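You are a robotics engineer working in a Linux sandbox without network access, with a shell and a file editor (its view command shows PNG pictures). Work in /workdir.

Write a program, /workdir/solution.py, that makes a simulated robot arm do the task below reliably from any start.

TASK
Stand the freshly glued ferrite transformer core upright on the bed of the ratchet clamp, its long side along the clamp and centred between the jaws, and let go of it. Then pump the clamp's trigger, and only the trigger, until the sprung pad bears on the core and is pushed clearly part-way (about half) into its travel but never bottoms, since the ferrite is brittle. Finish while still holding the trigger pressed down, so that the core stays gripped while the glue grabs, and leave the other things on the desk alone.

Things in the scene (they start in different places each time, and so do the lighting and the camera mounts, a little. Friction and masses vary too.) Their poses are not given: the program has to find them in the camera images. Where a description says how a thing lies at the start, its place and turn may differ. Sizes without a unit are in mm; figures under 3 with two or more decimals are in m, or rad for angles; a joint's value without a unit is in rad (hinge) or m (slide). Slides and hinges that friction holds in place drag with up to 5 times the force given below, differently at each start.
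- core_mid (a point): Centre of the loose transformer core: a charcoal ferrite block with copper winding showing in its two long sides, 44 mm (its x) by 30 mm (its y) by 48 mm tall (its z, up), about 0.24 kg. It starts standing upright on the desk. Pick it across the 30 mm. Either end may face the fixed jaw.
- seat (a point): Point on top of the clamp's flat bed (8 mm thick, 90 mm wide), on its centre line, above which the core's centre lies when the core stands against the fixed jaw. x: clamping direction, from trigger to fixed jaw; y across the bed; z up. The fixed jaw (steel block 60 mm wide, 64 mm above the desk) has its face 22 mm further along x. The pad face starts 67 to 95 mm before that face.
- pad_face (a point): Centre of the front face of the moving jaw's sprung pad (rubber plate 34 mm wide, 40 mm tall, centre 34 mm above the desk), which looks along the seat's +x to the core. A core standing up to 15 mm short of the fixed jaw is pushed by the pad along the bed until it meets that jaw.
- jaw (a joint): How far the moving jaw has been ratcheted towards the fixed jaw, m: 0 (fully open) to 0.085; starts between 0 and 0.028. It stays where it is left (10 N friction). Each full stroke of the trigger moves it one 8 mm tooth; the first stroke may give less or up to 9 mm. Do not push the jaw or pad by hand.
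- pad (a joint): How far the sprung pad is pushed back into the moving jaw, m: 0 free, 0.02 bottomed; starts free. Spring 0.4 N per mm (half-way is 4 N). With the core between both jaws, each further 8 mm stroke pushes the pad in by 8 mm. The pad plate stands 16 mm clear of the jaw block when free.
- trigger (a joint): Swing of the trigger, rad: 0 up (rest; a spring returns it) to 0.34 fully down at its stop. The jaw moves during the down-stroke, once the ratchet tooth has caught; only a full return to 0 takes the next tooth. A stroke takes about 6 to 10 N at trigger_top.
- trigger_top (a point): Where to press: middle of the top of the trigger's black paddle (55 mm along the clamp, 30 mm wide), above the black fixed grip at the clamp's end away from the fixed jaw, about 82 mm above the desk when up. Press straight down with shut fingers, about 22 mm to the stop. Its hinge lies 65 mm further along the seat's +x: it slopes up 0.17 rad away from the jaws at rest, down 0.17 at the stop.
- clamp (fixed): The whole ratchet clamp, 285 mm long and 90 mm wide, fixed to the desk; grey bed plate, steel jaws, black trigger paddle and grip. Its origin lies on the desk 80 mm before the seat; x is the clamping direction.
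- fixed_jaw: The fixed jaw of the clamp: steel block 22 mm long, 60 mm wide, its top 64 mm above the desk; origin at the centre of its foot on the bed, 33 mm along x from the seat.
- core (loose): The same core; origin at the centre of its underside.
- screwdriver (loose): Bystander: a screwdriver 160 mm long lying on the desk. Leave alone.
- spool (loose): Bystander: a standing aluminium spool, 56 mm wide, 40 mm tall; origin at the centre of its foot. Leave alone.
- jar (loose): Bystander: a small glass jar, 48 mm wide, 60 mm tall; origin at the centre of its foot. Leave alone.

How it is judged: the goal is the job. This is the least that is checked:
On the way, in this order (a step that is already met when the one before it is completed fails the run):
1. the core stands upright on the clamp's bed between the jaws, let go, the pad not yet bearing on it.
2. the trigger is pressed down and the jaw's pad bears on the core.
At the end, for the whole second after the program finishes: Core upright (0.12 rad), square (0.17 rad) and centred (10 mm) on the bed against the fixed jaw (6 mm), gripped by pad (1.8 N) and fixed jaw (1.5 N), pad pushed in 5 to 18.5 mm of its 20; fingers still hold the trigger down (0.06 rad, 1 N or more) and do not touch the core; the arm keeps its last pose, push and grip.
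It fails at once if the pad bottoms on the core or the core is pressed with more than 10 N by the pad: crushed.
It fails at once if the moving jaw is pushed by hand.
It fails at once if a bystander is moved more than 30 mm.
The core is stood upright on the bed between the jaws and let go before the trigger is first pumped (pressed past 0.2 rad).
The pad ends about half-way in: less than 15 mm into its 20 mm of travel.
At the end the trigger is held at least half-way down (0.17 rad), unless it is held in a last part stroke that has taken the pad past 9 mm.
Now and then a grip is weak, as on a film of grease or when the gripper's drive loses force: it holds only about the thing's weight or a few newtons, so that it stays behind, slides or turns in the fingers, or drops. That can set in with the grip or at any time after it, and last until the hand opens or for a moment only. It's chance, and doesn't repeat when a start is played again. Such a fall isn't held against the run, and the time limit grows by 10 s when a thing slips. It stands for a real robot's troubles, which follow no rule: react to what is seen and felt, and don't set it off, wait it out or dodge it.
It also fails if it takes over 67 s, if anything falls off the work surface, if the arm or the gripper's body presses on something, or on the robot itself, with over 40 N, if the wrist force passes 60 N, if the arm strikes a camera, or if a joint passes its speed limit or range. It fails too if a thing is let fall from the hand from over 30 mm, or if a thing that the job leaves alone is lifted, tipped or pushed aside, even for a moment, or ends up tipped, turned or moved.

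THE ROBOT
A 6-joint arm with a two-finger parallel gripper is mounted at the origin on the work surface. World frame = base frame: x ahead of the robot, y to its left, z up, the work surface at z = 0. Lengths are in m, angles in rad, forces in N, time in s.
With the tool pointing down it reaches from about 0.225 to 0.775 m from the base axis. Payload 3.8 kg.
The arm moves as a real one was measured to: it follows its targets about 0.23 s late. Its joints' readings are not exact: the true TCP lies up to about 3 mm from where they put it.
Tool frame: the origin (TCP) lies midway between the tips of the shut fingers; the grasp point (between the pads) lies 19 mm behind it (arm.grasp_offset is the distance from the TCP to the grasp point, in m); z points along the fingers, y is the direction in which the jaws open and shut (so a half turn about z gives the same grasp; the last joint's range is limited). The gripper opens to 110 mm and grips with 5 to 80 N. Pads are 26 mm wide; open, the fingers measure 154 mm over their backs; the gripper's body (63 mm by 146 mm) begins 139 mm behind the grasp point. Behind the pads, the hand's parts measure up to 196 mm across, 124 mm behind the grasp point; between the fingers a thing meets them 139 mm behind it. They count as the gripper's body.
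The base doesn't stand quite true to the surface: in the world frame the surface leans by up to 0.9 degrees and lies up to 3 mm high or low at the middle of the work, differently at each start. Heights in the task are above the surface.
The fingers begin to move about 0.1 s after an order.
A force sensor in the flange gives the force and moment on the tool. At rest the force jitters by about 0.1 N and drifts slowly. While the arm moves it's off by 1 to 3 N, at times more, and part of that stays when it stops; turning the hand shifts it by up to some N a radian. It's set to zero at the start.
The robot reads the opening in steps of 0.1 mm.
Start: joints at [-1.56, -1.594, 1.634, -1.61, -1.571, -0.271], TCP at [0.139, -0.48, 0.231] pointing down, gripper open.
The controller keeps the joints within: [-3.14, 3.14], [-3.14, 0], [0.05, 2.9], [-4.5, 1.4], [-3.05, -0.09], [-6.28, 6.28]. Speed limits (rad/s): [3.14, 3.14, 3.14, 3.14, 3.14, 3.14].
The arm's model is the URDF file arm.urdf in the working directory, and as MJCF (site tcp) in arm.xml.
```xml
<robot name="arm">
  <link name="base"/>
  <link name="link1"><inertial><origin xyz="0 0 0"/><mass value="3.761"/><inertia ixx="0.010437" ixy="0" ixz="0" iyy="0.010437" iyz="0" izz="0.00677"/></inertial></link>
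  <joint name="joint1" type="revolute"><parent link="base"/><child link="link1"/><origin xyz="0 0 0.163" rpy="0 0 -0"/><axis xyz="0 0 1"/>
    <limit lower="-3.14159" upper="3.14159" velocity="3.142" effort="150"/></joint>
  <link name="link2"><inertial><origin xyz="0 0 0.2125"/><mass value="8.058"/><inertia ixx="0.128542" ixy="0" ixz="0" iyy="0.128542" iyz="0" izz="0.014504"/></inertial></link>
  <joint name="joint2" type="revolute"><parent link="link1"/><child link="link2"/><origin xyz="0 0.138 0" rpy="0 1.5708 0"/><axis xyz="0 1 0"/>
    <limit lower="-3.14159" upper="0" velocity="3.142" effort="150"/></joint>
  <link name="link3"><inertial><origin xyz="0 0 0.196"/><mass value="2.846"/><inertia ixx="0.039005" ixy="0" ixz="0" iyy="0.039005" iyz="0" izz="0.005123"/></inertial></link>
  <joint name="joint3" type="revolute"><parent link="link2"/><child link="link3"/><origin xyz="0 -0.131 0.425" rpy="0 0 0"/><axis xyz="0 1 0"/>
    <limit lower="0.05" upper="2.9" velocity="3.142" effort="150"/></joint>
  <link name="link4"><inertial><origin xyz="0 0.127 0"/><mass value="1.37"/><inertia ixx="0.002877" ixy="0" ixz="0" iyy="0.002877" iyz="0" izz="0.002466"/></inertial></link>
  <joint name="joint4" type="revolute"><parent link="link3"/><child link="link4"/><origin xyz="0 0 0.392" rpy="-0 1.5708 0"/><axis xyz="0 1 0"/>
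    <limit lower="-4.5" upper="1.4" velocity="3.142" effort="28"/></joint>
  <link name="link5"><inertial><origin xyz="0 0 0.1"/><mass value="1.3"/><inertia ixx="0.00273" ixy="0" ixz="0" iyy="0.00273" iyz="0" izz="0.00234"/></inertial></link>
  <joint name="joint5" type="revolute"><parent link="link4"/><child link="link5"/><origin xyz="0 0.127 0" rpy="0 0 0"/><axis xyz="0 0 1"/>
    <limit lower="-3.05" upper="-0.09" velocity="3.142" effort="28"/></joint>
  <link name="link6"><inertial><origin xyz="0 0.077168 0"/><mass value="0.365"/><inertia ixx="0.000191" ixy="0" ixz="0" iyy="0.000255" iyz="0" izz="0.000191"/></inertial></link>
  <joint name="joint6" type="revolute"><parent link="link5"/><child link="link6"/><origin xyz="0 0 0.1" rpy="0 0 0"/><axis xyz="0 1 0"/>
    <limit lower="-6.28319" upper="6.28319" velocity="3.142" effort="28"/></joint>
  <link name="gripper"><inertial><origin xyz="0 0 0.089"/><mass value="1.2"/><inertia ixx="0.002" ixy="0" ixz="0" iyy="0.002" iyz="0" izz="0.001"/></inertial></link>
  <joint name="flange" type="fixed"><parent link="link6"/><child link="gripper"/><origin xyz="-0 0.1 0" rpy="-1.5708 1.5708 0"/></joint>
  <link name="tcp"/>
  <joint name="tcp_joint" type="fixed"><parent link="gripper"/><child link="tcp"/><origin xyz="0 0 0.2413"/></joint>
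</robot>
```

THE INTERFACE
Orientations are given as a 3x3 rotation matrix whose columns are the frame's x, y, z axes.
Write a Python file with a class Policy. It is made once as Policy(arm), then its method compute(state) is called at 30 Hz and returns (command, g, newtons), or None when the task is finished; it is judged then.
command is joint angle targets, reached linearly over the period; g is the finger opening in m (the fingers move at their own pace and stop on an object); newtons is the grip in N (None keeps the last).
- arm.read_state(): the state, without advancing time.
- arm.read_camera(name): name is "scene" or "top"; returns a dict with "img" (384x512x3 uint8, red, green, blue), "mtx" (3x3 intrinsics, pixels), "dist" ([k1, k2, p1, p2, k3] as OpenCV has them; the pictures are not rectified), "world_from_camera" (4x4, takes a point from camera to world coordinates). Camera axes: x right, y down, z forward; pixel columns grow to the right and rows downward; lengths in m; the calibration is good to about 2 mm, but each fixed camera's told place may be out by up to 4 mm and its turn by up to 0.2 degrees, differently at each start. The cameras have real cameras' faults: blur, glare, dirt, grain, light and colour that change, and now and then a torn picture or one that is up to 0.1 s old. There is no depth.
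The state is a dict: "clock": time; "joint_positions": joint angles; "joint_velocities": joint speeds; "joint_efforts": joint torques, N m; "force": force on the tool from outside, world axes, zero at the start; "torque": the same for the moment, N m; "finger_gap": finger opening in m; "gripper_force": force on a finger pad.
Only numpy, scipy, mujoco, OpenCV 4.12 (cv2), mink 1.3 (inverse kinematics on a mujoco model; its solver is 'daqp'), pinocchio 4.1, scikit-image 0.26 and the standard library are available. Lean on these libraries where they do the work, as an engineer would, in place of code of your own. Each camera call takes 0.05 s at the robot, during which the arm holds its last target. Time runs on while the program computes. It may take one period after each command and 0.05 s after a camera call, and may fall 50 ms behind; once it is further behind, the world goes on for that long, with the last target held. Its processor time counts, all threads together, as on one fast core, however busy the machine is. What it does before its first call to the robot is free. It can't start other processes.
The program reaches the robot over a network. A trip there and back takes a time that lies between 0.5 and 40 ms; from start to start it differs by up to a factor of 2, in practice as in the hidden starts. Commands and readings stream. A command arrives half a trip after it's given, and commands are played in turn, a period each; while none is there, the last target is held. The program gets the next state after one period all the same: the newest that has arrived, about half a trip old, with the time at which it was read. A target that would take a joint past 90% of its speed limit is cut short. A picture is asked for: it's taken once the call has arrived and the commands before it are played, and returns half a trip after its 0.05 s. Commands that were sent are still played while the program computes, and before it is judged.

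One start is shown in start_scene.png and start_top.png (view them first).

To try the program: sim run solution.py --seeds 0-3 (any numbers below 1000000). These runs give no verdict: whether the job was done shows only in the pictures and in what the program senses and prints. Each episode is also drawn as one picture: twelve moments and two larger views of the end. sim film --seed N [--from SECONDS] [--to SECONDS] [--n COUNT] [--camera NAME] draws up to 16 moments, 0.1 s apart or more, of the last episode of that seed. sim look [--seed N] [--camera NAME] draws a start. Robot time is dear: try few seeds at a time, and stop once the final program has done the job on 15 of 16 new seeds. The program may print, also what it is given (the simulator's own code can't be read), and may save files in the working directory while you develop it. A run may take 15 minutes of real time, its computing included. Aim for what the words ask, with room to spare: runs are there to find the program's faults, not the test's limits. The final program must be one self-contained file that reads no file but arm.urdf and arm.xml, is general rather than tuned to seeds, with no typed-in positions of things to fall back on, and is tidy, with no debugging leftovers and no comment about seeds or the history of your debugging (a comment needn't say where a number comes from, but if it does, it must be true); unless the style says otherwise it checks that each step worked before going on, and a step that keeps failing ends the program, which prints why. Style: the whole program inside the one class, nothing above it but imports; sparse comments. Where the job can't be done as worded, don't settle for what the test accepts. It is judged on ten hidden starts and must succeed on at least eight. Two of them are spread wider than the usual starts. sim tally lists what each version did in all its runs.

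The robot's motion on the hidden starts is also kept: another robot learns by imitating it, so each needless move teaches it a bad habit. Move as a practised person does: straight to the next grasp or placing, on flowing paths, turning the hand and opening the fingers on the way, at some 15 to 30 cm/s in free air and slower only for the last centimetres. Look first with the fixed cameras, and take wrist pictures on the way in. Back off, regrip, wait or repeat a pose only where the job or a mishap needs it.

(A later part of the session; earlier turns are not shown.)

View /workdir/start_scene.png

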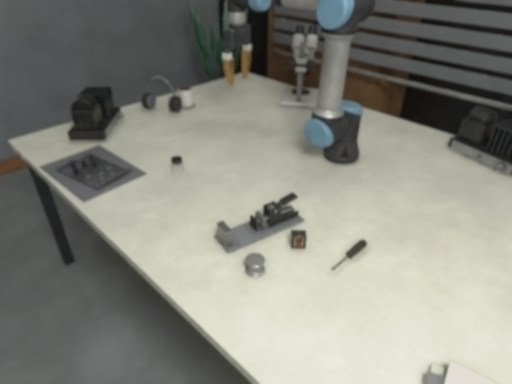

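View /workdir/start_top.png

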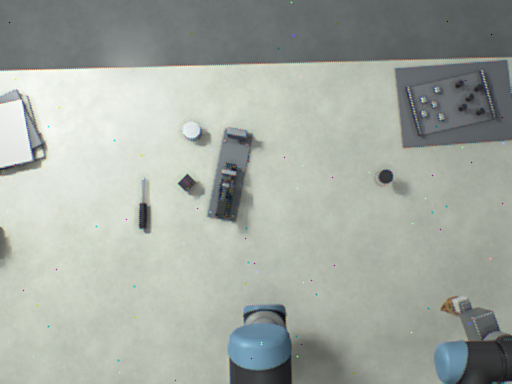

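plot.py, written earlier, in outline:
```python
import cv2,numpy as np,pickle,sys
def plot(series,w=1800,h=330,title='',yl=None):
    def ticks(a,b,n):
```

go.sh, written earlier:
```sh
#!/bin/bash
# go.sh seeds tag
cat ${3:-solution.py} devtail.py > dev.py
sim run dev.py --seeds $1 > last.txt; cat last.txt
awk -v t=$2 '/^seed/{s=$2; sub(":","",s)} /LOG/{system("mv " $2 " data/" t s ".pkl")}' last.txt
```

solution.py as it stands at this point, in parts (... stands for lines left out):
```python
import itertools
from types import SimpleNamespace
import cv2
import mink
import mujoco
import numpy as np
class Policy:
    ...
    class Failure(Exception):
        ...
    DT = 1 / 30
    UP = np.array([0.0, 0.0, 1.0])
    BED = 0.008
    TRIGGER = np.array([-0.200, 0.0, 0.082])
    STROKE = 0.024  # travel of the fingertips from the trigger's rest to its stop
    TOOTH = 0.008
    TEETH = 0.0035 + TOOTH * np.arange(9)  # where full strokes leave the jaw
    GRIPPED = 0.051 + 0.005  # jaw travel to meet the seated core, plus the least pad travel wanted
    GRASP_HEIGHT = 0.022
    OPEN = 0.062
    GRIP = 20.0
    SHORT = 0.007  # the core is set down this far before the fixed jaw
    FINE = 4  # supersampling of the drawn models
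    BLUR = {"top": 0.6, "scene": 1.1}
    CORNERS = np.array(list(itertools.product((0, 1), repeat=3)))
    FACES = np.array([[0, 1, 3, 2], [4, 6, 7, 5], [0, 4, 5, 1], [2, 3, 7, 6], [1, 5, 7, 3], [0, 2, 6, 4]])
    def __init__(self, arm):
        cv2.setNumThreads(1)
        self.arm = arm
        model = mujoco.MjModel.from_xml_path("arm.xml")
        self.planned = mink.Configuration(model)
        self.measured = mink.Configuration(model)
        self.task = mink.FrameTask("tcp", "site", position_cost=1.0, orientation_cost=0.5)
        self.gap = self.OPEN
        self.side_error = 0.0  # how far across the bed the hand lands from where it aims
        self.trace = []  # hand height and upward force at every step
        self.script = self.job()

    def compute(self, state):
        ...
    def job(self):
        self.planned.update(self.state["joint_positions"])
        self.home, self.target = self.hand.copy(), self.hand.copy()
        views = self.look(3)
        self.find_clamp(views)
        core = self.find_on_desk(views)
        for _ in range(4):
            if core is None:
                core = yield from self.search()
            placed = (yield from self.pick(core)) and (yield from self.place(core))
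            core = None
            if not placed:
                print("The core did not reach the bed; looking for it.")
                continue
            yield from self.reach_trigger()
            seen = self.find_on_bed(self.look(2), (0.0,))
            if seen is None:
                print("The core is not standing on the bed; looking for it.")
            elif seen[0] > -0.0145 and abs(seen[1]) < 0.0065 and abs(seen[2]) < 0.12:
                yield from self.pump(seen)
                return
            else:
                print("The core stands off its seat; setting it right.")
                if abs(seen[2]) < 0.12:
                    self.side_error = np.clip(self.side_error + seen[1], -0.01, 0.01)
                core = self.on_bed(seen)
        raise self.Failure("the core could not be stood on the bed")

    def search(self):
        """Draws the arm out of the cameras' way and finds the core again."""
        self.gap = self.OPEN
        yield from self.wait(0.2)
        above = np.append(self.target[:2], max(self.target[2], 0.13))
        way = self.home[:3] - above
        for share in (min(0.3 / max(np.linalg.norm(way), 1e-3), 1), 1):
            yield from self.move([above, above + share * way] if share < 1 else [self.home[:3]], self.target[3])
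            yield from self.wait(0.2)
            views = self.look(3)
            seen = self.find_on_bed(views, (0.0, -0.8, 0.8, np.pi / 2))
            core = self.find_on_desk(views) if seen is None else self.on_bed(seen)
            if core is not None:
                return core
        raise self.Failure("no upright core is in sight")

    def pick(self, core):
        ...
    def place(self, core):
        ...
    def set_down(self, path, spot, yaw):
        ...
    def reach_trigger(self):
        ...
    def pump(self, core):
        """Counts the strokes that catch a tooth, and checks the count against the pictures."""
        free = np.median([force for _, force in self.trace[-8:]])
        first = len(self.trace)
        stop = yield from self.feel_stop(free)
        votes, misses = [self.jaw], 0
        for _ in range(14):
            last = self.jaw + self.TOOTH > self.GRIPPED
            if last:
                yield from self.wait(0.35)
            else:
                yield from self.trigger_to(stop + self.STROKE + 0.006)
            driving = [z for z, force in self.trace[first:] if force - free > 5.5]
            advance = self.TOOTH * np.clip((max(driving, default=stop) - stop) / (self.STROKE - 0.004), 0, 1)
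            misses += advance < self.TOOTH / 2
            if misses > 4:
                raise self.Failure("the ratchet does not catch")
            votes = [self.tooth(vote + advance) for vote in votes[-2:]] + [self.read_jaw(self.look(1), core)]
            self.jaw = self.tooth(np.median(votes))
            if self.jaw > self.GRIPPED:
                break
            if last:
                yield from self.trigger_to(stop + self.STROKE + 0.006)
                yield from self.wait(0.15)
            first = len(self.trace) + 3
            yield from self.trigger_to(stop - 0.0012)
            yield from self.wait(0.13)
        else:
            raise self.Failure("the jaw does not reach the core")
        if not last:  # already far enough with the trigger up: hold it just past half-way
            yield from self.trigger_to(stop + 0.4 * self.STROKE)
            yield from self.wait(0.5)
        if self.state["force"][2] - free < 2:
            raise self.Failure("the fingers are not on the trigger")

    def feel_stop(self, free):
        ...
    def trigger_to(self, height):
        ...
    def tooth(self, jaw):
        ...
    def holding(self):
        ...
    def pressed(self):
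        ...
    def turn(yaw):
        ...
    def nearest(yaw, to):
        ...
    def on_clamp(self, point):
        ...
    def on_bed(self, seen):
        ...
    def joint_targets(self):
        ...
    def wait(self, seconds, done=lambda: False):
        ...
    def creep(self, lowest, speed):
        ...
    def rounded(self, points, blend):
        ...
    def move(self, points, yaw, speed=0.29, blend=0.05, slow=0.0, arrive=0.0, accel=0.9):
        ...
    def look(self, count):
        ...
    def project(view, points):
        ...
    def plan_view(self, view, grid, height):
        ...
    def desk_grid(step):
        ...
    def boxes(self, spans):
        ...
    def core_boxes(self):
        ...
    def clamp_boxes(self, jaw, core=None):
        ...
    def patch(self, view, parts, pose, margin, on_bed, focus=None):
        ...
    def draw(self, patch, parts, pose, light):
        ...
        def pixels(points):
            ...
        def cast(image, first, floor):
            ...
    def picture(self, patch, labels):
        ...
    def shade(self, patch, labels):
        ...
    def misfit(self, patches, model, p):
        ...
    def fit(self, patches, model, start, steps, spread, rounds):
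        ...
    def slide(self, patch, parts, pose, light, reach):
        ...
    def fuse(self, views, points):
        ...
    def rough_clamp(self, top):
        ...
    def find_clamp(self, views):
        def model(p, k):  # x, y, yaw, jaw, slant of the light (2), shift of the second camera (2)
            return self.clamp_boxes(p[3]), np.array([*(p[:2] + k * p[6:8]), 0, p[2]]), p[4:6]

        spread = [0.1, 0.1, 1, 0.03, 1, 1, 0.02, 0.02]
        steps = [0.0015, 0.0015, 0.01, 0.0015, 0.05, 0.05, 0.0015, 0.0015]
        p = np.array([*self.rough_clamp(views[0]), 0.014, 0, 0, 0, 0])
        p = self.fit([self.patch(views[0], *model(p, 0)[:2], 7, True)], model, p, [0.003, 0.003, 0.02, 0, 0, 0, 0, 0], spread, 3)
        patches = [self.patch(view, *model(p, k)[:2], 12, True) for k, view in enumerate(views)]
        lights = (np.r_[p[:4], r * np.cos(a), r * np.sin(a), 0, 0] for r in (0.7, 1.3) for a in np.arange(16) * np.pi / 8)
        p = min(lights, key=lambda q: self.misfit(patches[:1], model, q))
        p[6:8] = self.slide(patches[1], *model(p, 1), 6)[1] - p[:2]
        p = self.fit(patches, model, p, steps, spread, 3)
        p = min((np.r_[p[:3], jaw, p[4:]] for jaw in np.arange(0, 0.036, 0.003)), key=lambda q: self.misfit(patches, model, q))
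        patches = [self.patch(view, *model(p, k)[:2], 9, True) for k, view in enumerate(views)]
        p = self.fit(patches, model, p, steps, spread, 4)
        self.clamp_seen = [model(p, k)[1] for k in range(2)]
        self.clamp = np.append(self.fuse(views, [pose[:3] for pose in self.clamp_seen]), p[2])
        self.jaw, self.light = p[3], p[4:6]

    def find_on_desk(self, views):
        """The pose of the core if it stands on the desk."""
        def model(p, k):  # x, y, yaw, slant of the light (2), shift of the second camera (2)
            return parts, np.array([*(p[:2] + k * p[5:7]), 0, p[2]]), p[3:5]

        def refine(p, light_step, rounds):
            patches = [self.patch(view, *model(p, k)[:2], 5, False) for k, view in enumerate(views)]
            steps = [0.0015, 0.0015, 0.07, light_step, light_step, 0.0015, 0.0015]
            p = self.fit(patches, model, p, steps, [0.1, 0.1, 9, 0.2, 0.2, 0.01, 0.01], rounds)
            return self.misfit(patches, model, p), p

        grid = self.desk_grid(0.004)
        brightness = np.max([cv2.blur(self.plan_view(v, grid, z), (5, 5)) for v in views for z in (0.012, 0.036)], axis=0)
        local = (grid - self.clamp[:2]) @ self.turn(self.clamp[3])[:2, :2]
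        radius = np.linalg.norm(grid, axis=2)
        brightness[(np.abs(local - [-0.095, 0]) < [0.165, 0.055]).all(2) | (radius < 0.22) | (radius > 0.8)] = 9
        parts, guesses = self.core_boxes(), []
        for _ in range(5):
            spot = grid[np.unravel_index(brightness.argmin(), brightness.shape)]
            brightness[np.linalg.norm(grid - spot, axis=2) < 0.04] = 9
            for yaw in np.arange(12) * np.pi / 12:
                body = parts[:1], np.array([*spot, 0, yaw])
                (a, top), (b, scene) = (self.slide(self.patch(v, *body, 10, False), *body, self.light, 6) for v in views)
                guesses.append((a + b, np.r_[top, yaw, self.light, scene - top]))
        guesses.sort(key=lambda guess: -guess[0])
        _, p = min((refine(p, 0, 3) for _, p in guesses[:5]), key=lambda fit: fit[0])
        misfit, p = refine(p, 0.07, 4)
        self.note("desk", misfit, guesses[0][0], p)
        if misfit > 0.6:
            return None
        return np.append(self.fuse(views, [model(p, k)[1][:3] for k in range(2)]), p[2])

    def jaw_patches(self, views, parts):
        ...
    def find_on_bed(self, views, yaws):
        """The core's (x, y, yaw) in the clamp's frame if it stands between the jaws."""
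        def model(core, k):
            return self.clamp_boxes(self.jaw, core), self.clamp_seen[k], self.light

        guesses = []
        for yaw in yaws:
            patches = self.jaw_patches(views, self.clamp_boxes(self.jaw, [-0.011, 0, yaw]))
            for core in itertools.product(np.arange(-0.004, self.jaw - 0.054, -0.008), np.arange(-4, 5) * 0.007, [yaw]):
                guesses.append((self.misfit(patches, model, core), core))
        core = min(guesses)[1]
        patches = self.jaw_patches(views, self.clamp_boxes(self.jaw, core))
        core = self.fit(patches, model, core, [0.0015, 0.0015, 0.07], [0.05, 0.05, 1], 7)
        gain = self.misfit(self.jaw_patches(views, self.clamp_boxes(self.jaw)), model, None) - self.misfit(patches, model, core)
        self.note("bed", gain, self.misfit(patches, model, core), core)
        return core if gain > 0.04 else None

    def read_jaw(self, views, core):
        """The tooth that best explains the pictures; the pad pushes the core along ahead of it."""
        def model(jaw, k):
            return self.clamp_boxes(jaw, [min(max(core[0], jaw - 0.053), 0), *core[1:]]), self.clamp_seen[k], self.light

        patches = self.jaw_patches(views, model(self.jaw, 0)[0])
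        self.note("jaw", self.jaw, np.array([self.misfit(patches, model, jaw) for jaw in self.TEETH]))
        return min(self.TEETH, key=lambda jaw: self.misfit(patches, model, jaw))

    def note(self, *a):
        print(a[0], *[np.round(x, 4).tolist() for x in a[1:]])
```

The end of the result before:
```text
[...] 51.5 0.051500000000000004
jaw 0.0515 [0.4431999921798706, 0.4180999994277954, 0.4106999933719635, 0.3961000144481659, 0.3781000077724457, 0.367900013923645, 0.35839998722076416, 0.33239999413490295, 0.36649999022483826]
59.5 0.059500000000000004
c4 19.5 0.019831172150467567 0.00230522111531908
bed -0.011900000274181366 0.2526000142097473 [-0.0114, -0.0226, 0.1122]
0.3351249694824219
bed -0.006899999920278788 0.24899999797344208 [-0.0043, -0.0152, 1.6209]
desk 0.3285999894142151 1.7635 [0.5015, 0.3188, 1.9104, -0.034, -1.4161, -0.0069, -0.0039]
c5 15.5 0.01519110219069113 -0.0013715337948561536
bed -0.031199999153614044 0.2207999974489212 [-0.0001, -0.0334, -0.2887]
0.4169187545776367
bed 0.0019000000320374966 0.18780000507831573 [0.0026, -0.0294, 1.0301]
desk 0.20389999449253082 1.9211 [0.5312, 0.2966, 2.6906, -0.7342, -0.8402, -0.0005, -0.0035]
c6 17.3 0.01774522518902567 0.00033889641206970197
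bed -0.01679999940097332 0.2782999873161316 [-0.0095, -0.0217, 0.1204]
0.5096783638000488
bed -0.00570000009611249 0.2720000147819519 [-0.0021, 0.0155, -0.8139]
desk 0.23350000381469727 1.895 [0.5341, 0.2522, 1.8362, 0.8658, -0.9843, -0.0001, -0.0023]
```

```bash
cd /workdir; python3 - <<'E'
s=open('solution.py').read()
s=s.replace("""                guesses.append((a + b, np.r_[top, yaw, self.light, scene - top]))""","""                disagreement = max(np.linalg.norm(scene - top - shift) - 0.018, 0)
                guesses.append((a + b - 30 * disagreement, np.r_[top, yaw, self.light, scene - top]))""")
s=s.replace("        parts, guesses = self.core_boxes(), []\n","        parts, guesses = self.core_boxes(), []\n        shift = (self.clamp_seen[1] - self.clamp_seen[0])[:2]\n")
s=s.replace("if misfit > 0.6:","if misfit > 0.6 or guesses[0][0] < 1.55:")
s=s.replace("gain > 0.04","gain > 0.1")
s=s.replace("np.round(x, 4).tolist()","np.round(np.array(x, float), 4).tolist()")
s=s.replace("""        self.note("jaw", self.jaw, np.array([self.misfit(patches, model, jaw) for jaw in self.TEETH]))\n""","")
s=s.replace("            self.jaw = self.tooth(np.median(votes))\n","            self.jaw = self.tooth(np.median(votes))\n            self.note('stroke', advance, votes, min(z for z, _ in self.trace[first:]) - stop, max(f for _, f in self.trace[first:]) - free)\n")
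s=s.replace("        self.jaw, self.light = p[3], p[4:6]\n","        self.jaw, self.light = p[3], p[4:6]\n        self.note('clamp', self.clamp, p[3:])\n")
open('solution.py','w').write(s)
E
./go.sh 0-3 b; python3 plot.py b1
```

View /tmp/p.png

```text
seed 0: ran (22.48 s, 0.47 s of it while the program computed)
  peaks (forces smoothed over 0.04 s; joint_speed as a share of its limit): {'wrist_N': 19.94, 'joint_speed': 0.27}
  printed:
    clamp [0.6003, -0.1812, -0.0004, -0.38] [0.0008, 0.2423, -1.3416, 0.0019, -0.0002]
    desk 0.1719 1.9292 [0.5641, 0.3063, 2.8069, 0.3422, -1.3471, -0.0052, -0.0043]
    bed 0.4437 0.249 [-0.0077, -0.0017, 0.0294]
    stroke 0.0035 [0.0035, 0.0035] -0.0012 19.7677
    stroke 0.008 [0.0115, 0.0115, 0.0115] 0.0004 9.228
    stroke 0.008 [0.0195, 0.0195, 0.0195] 0.0004 9.0568
    stroke 0.008 [0.0275, 0.0275, 0.0275] 0.0004 9.3291
    stroke 0.008 [0.0355, 0.0355, 0.0355] 0.0004 9.0623
    stroke 0.008 [0.0435, 0.0435, 0.0435] 0.0004 9.2805
    stroke 0.008 [0.0515, 0.0515, 0.0515] 0.0004 9.5201
    stroke 0.008 [0.0595, 0.0595, 0.0595] -0.0007 15.2069
    LOG data/run_1799217717408936324.pkl
seed 1: ran (22.44 s, 1.55 s of it while the program computed)
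  peaks (forces smoothed over 0.04 s; joint_speed as a share of its limit): {'wrist_N': 11.04, 'joint_speed': 0.48}
  printed:
    clamp [0.6744, 0.0892, -0.0034, 0.3643] [0.0228, -1.1851, -0.2901, 0.0114, 0.0025]
    desk 0.1626 1.9513 [0.4754, 0.1631, 0.7451, -1.1655, -0.206, 0.0106, -0.0002]
    bed 0.048 0.1707 [-0.0069, 0.0024, 0.0006]
    The core is not standing on the bed; looking for it.
    bed 0.0451 0.1794 [-0.0067, 0.0023, -0.0091]
    desk 0.5677 1.6826 [0.4932, 0.3464, 0.266, -0.8454, -0.1491, 0.0074, 0.0099]
    The core did not reach the bed; looking for it.
    bed 0.0461 0.1742 [-0.0067, 0.0023, -0.0046]
    desk 0.6401 1.6632 [0.4925, 0.3483, 0.2666, -0.9625, -0.176, 0.0076, 0.0085]
    bed 0.0466 0.176 [-0.0067, 0.0024, -0.0032]
    desk 0.6495 1.6609 [0.4922, 0.3485, 0.285, -0.9759, -0.1898, 0.0083, 0.0081]
    Stopped: no upright core is in sight
    LOG data/run_1799217716454304484.pkl
seed 2: ran (20.77 s, 0.33 s of it while the program computed)
  peaks (forces smoothed over 0.04 s; joint_speed as a share of its limit): {'wrist_N': 23.11, 'joint_speed': 0.29}
  printed:
    clamp [0.6783, -0.0801, -0.0007, -0.3228] [0.0094, -0.0086, -1.3583, -0.0006, 0.0042]
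    desk 0.1547 1.916 [0.496, 0.2889, 0.1251, -0.0715, -1.2269, -0.0062, 0.0007]
    bed 0.4066 0.2721 [-0.0067, 0.001, 0.0524]
    stroke 0.0024 [0.0115, 0.0115] -0.001 22.5006
    stroke 0.008 [0.0195, 0.0195, 0.0195] 0.0007 9.0576
    stroke 0.008 [0.0275, 0.0275, 0.0275] 0.0007 8.7827
    stroke 0.008 [0.0355, 0.0355, 0.0355] 0.0006 8.8626
    stroke 0.008 [0.0435, 0.0435, 0.0435] 0.0007 8.8787
    stroke 0.008 [0.0515, 0.0515, 0.0515] 0.0007 9.1542
    stroke 0.008 [0.0595, 0.0595, 0.0595] -0.0004 13.6511
    LOG data/run_1799217705122395632.pkl
seed 3: ran (21.74 s, 0.31 s of it while the program computed)
  peaks (forces smoothed over 0.04 s; joint_speed as a share of its limit): {'wrist_N': 25.22, 'joint_speed': 0.5}
  printed:
    clamp [0.6072, -0.1566, -0.0041, 0.0762] [-0.0006, -0.0161, -1.3791, 0.0069, 0.0125]
    desk 0.1647 1.9264 [0.327, 0.2574, 2.0509, -0.1028, -1.1689, 0.0091, 0.0082]
    bed 0.3861 0.2338 [-0.0125, -0.006, -0.0321]
    stroke 0.0038 [0.0035, 0.0035] -0.0011 24.6715
    stroke 0.008 [0.0115, 0.0115, 0.0115] 0.0007 8.5518
    stroke 0.008 [0.0195, 0.0195, 0.0195] 0.0006 8.9668
    stroke 0.008 [0.0275, 0.0275, 0.0275] 0.0006 8.4908
    stroke 0.008 [0.0355, 0.0355, 0.0355] 0.0006 9.0388
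    stroke 0.008 [0.0435, 0.0435, 0.0435] 0.0007 8.6554
    stroke 0.008 [0.0515, 0.0515, 0.0515] 0.0007 8.7063
    stroke 0.008 [0.0595, 0.0595, 0.0595] -0.0003 14.3643
    LOG data/run_1799217706595149467.pkl
seed 0 drawn, picture: /workdir/pics/film_23_0.png
seed 1 drawn, picture: /workdir/pics/film_23_1.png
seed 2 drawn, picture: /workdir/pics/film_23_2.png
seed 3 drawn, picture: /workdir/pics/film_23_3.png
4 run
```

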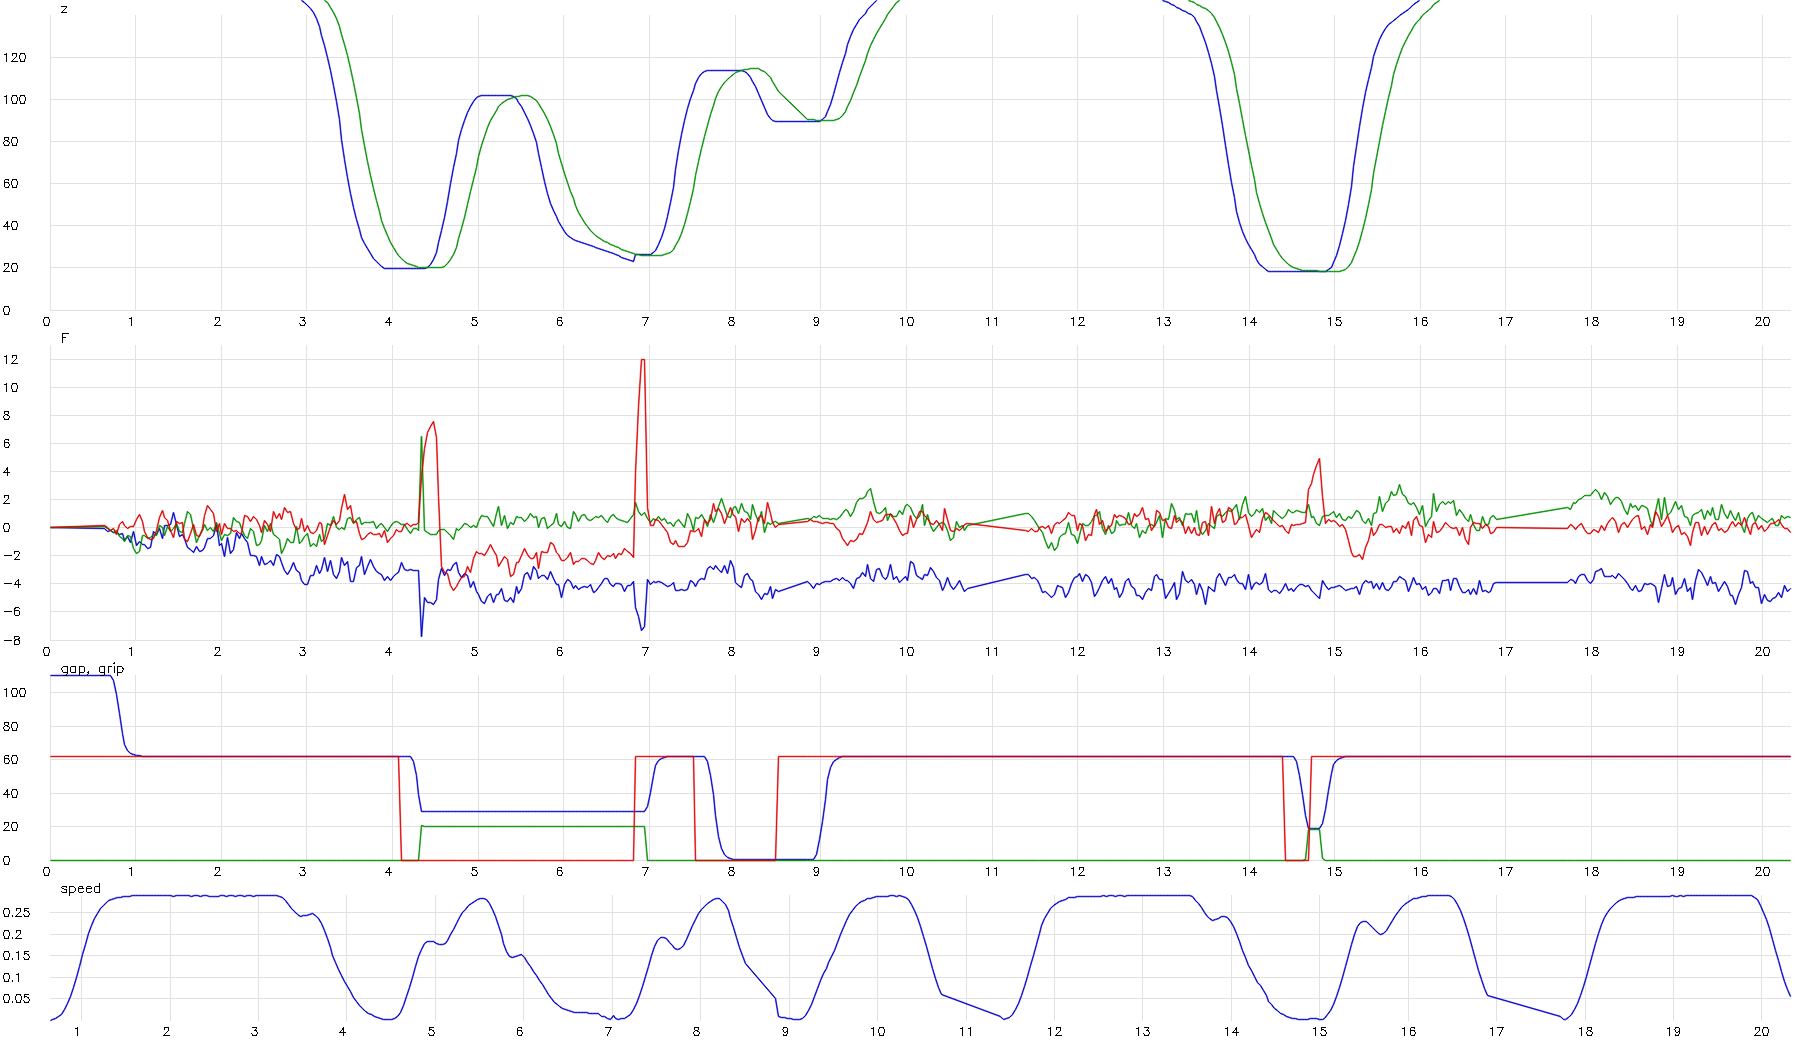

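```bash
cd /workdir; cat > end.py <<'E'
from plot import *
rows=[]
for n in sys.argv[1:]:
    d,a=L(n); idx=sorted({s[0] for s in d['shots']}); c=d['attrs']['clamp']; r=[]
    for cam in ('top','scene'):
        for i in (idx[0],idx[1],idx[-1]):
            sh=[s[2] for s in d['shots'] if s[0]==i and s[1]==cam]; im=np.mean([s['img'] for s in sh],0)
            p=sh[0]['mtx']@(np.linalg.inv(sh[0]['world_from_camera'])@np.r_[c[0]-.02,c[1],.04,1])[:3]; u=(p[:2]/p[2]).astype(int)
            im=im[u[1]-24:u[1]+24,u[0]-24:u[0]+24,::-1]; r.append((im/np.percentile(im,90,axis=(0,1))).clip(0,1.1)**.7*230)
    rows.append(np.hstack(r))
cv2.imwrite('/tmp/a.png',cv2.resize(np.vstack(rows).astype(np.uint8),None,fx=6,fy=6,interpolation=cv2.INTER_CUBIC))
E
python3 end.py b0 b1 b2 b3; python3 plot.py b0 9 23
```

View /tmp/a.png

View /tmp/p.png

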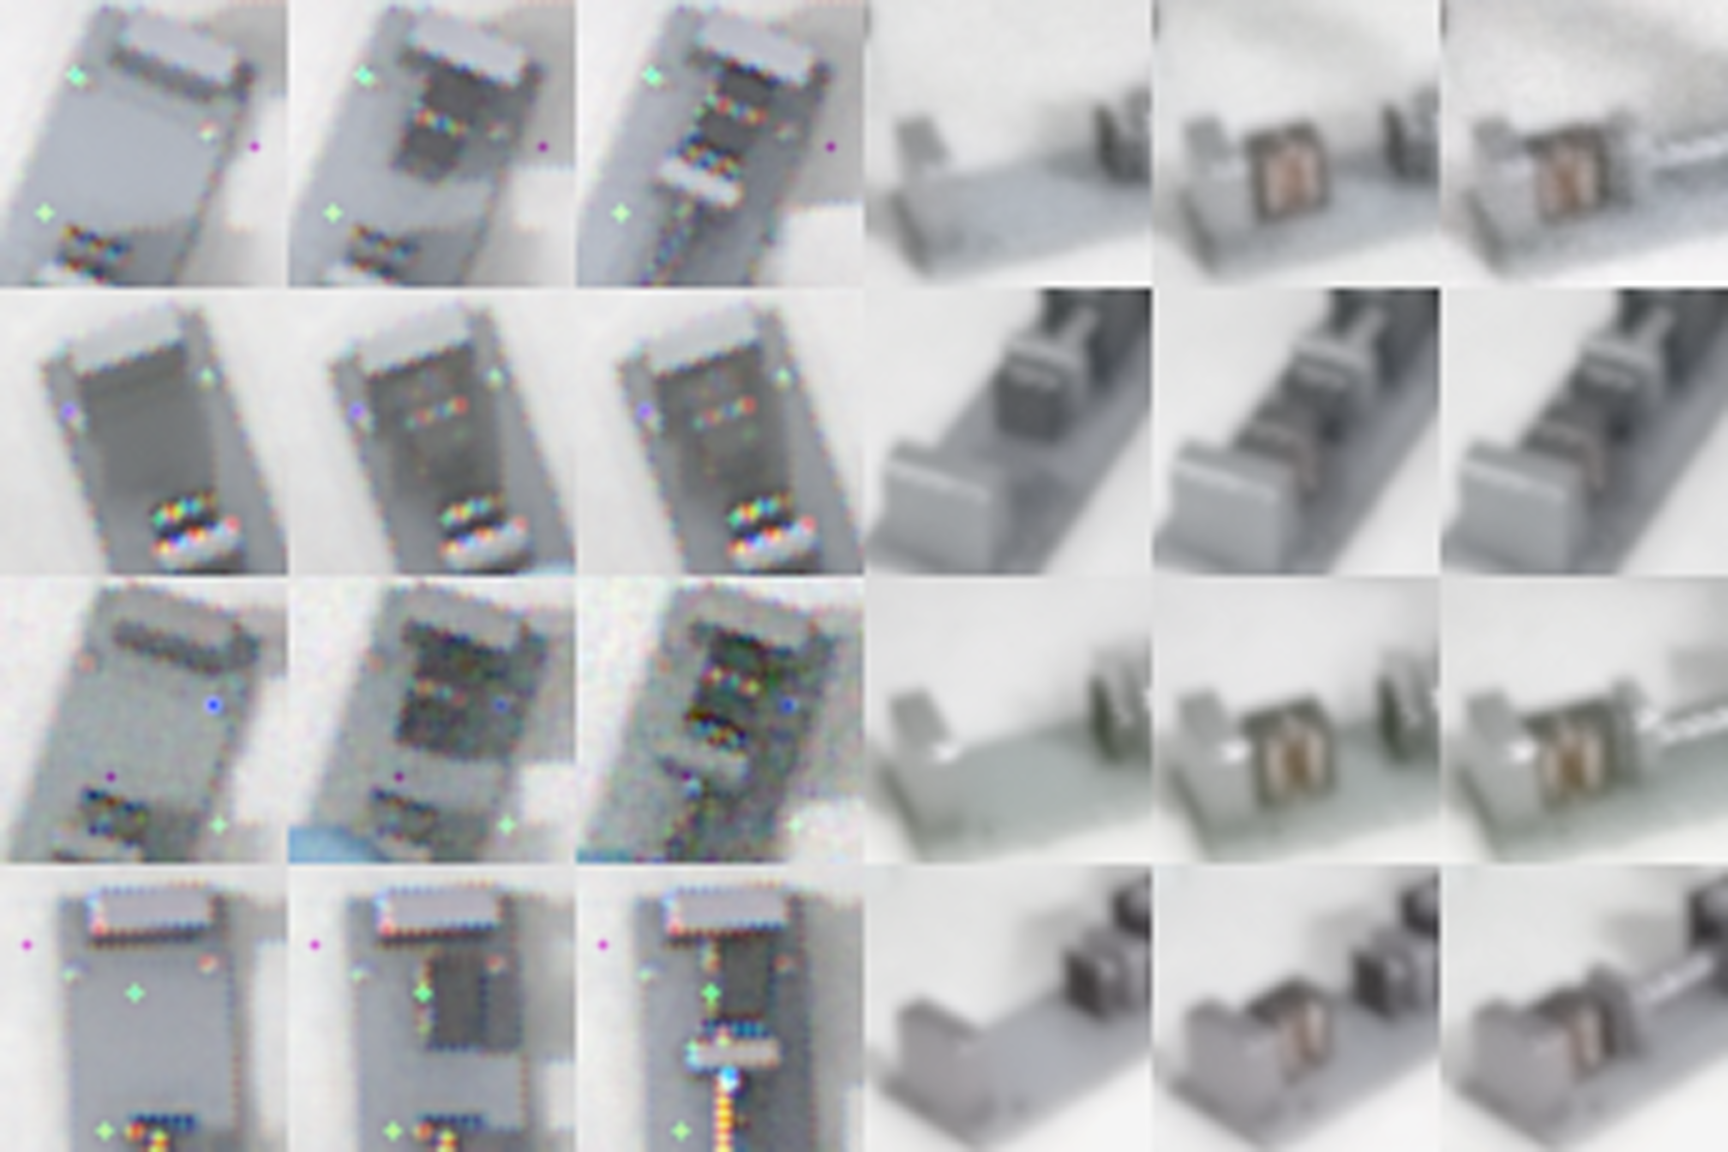

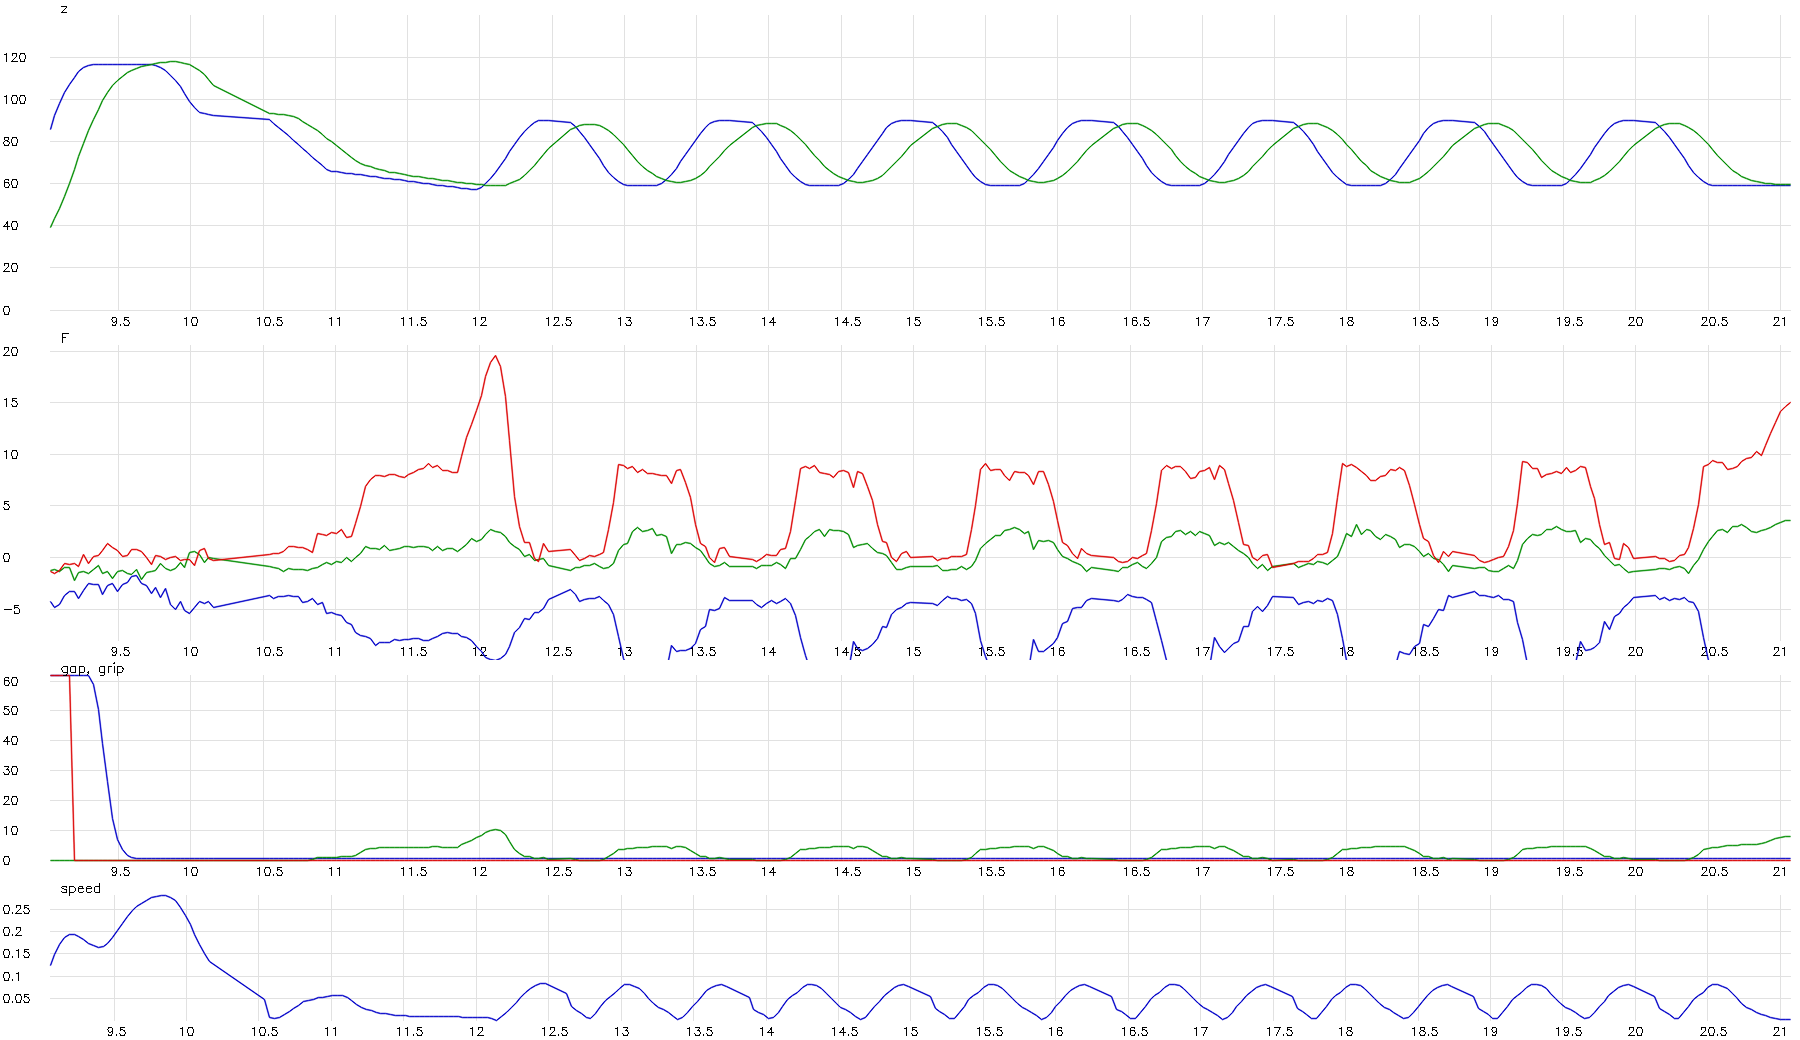

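```bash
cd /workdir; python3 - <<'E'
s=open('solution.py').read()
s=s.replace("gain > 0.1","gain > 0.015")
s=s.replace("""        core = self.find_on_desk(views)
        for _ in range(4):""","""        core = self.find_on_desk(views)
        if core is None:
            raise self.Failure("the core is not in sight")
        self.without_core = self.brightness(views)
        self.without_core[np.linalg.norm(self.desk_grid(0.004) - core[:2], axis=2) < 0.04] = 1
        for _ in range(4):""")
s=s.replace("""        brightness = np.max([cv2.blur(self.plan_view(v, grid, z), (5, 5)) for v in views for z in (0.012, 0.036)], axis=0)
""","""        brightness = self.brightness(views)
        brightness[brightness > self.without_core - 0.15] = 9  # what was there before is a bystander
""")
s=s.replace("""    def find_on_desk(""","""    def brightness(self, views):
        \"\"\"Map of the desk that is low where both cameras see something dark standing.\"\"\"
        grid = self.desk_grid(0.004)
        return np.max([cv2.blur(self.plan_view(v, grid, z), (5, 5)) for v in views for z in (0.012, 0.036)], axis=0)

    def find_on_desk(""")
s=s.replace("""        for _ in range(5):
            spot =""","""        for _ in range(5):
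            if brightness.min() > 1:
                break
            spot =""")
s=s.replace("""        guesses.sort(""","""        if not guesses:
            return None
        guesses.sort(""")
s=s.replace("""        self.trace = []""","""        self.without_core = 1.0  # the brightness map of the start, less the core
        self.trace = []""")
s=s.replace("""            seen = self.find_on_bed(views, (0.0, -0.8, 0.8, np.pi / 2))
            core = self.find_on_desk(views) if seen is None else self.on_bed(seen)
            if core is not None:
                return core
""","""            core = self.find_on_desk(views)
            if core is not None:
                return core
            seen = self.find_on_bed(views, (0.0, -0.8, 0.8, np.pi / 2))
            if seen is not None:
                return self.on_bed(seen)
""")
open('solution.py','w').write(s)
E
./go.sh 14-21 d | grep -v "stroke 0.008\|drawn\|LOG\|printed"
```

```text
seed 14: ran (18.25 s, 0.33 s of it while the program computed)
  peaks (forces smoothed over 0.04 s; joint_speed as a share of its limit): {'wrist_N': 25.1, 'joint_speed': 0.51}
    clamp [0.6044, -0.0631, -0.0019, 0.2919] [0.0127, -0.4535, -0.9779, 0.0029, 0.0063]
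    desk 0.1693 1.9189 [0.5952, 0.1455, 0.3397, -0.313, -0.8168, 0.0039, 0.0047]
    bed 0.2613 0.1911 [-0.0066, 0.0024, -0.075]
    stroke 0.0063 [0.0195, 0.0195] -0.0011 24.6054
seed 15: ran (19.52 s, 0.43 s of it while the program computed)
  peaks (forces smoothed over 0.04 s; joint_speed as a share of its limit): {'wrist_N': 24.53, 'joint_speed': 0.67}
    clamp [0.6116, -0.0702, -0.0046, -0.3605] [0.0092, -0.5713, -0.6336, 0.0076, 0.0138]
    desk 0.2052 1.9164 [0.5174, 0.1229, 1.5224, -0.7702, -0.775, 0.007, 0.0084]
    bed 0.3965 0.1964 [-0.009, 0.0006, 0.014]
    stroke 0.0029 [0.0115, 0.0115] -0.0011 24.1082
seed 16: ran (16.93 s, 0.38 s of it while the program computed)
  peaks (forces smoothed over 0.04 s; joint_speed as a share of its limit): {'wrist_N': 40.98, 'joint_speed': 0.66}
    clamp [0.6206, -0.231, -0.0049, -0.1195] [0.0266, -0.7422, -0.9033, 0.0101, 0.0141]
    desk 0.132 1.9412 [0.5646, 0.1471, 1.5564, -0.9602, -0.9708, 0.0121, 0.01]
    bed 0.4308 0.2341 [-0.0143, -0.0053, -0.025]
    stroke 0.0015 [0.0275, 0.0275] -0.0017 39.5083
seed 17: ran (19.72 s, 0.38 s of it while the program computed)
  peaks (forces smoothed over 0.04 s; joint_speed as a share of its limit): {'wrist_N': 25.65, 'joint_speed': 0.44}
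    clamp [0.6197, -0.1472, -0.0029, -0.1018] [0.0037, 0.4284, -1.0587, 0.0109, 0.0016]
    desk 0.1686 1.9411 [0.4266, 0.1384, 2.2628, 0.3243, -0.8527, 0.0074, -0.0021]
    bed 0.3873 0.2346 [-0.0083, -0.0011, -0.0252]
    stroke 0.0073 [0.0115, 0.0115] -0.0011 25.1243
seed 18: ran (21.27 s, 0.42 s of it while the program computed)
  peaks (forces smoothed over 0.04 s; joint_speed as a share of its limit): {'wrist_N': 27.25, 'joint_speed': 0.27}
    clamp [0.6528, -0.109, -0.0028, -0.3361] [0.0033, -0.5708, -1.2133, 0.0064, 0.0064]
    desk 0.1327 1.9447 [0.5166, 0.2379, 0.8262, -0.6638, -0.9695, 0.0052, 0.0038]
    bed 0.4482 0.1975 [-0.0059, -0.0015, -0.0332]
    stroke 0.0009 [0.0035, 0.0035] -0.0011 26.3559
    stroke 0.0074 [0.0115, 0.0115, 0.0115] 0.0007 8.7279
seed 19: ran (22.15 s, 0.23 s of it while the program computed)
  peaks (forces smoothed over 0.04 s; joint_speed as a share of its limit): {'wrist_N': 19.35, 'joint_speed': 0.32}
    clamp [0.6763, -0.0269, 0.001, -0.3448] [0.001, 0.0634, -0.9438, -0.0023, -0.002]
    desk 0.1569 1.9312 [0.4597, 0.3532, 2.5551, -0.0797, -0.7514, -0.005, -0.0021]
    bed 0.4414 0.242 [-0.0078, 0.003, 0.0487]
    stroke 0.0031 [0.0035, 0.0035] -0.0012 18.4084
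seed 20: ran (19.04 s, 0.53 s of it while the program computed)
  peaks (forces smoothed over 0.04 s; joint_speed as a share of its limit): {'wrist_N': 22.16, 'joint_speed': 0.31}
    clamp [0.6673, -0.0611, -0.0009, 0.021] [0.0126, 0.0679, -1.2585, -0.001, 0.0058]
    desk 0.1729 1.9255 [0.4293, 0.2744, 1.4163, -0.0989, -1.2635, 0.006, 0.0054]
    bed 0.3204 0.2157 [-0.0047, -0.0046, 0.0027]
    stroke 0.0073 [0.0195, 0.0195] -0.0012 20.6824
seed 21: ran (18.87 s, 0.28 s of it while the program computed)
  peaks (forces smoothed over 0.04 s; joint_speed as a share of its limit): {'wrist_N': 25.79, 'joint_speed': 0.27}
    clamp [0.6588, -0.0865, 0.0011, -0.321] [0.012, 0.095, -0.9126, -0.0028, -0.0021]
    desk 0.1587 1.9456 [0.5381, 0.2559, 0.6079, -0.0019, -0.6273, -0.0033, -0.0033]
    bed 0.3958 0.2274 [-0.0096, 0.0052, 0.0288]
    stroke 0.0071 [0.0195, 0.0195] -0.001 24.8769
8 run
```

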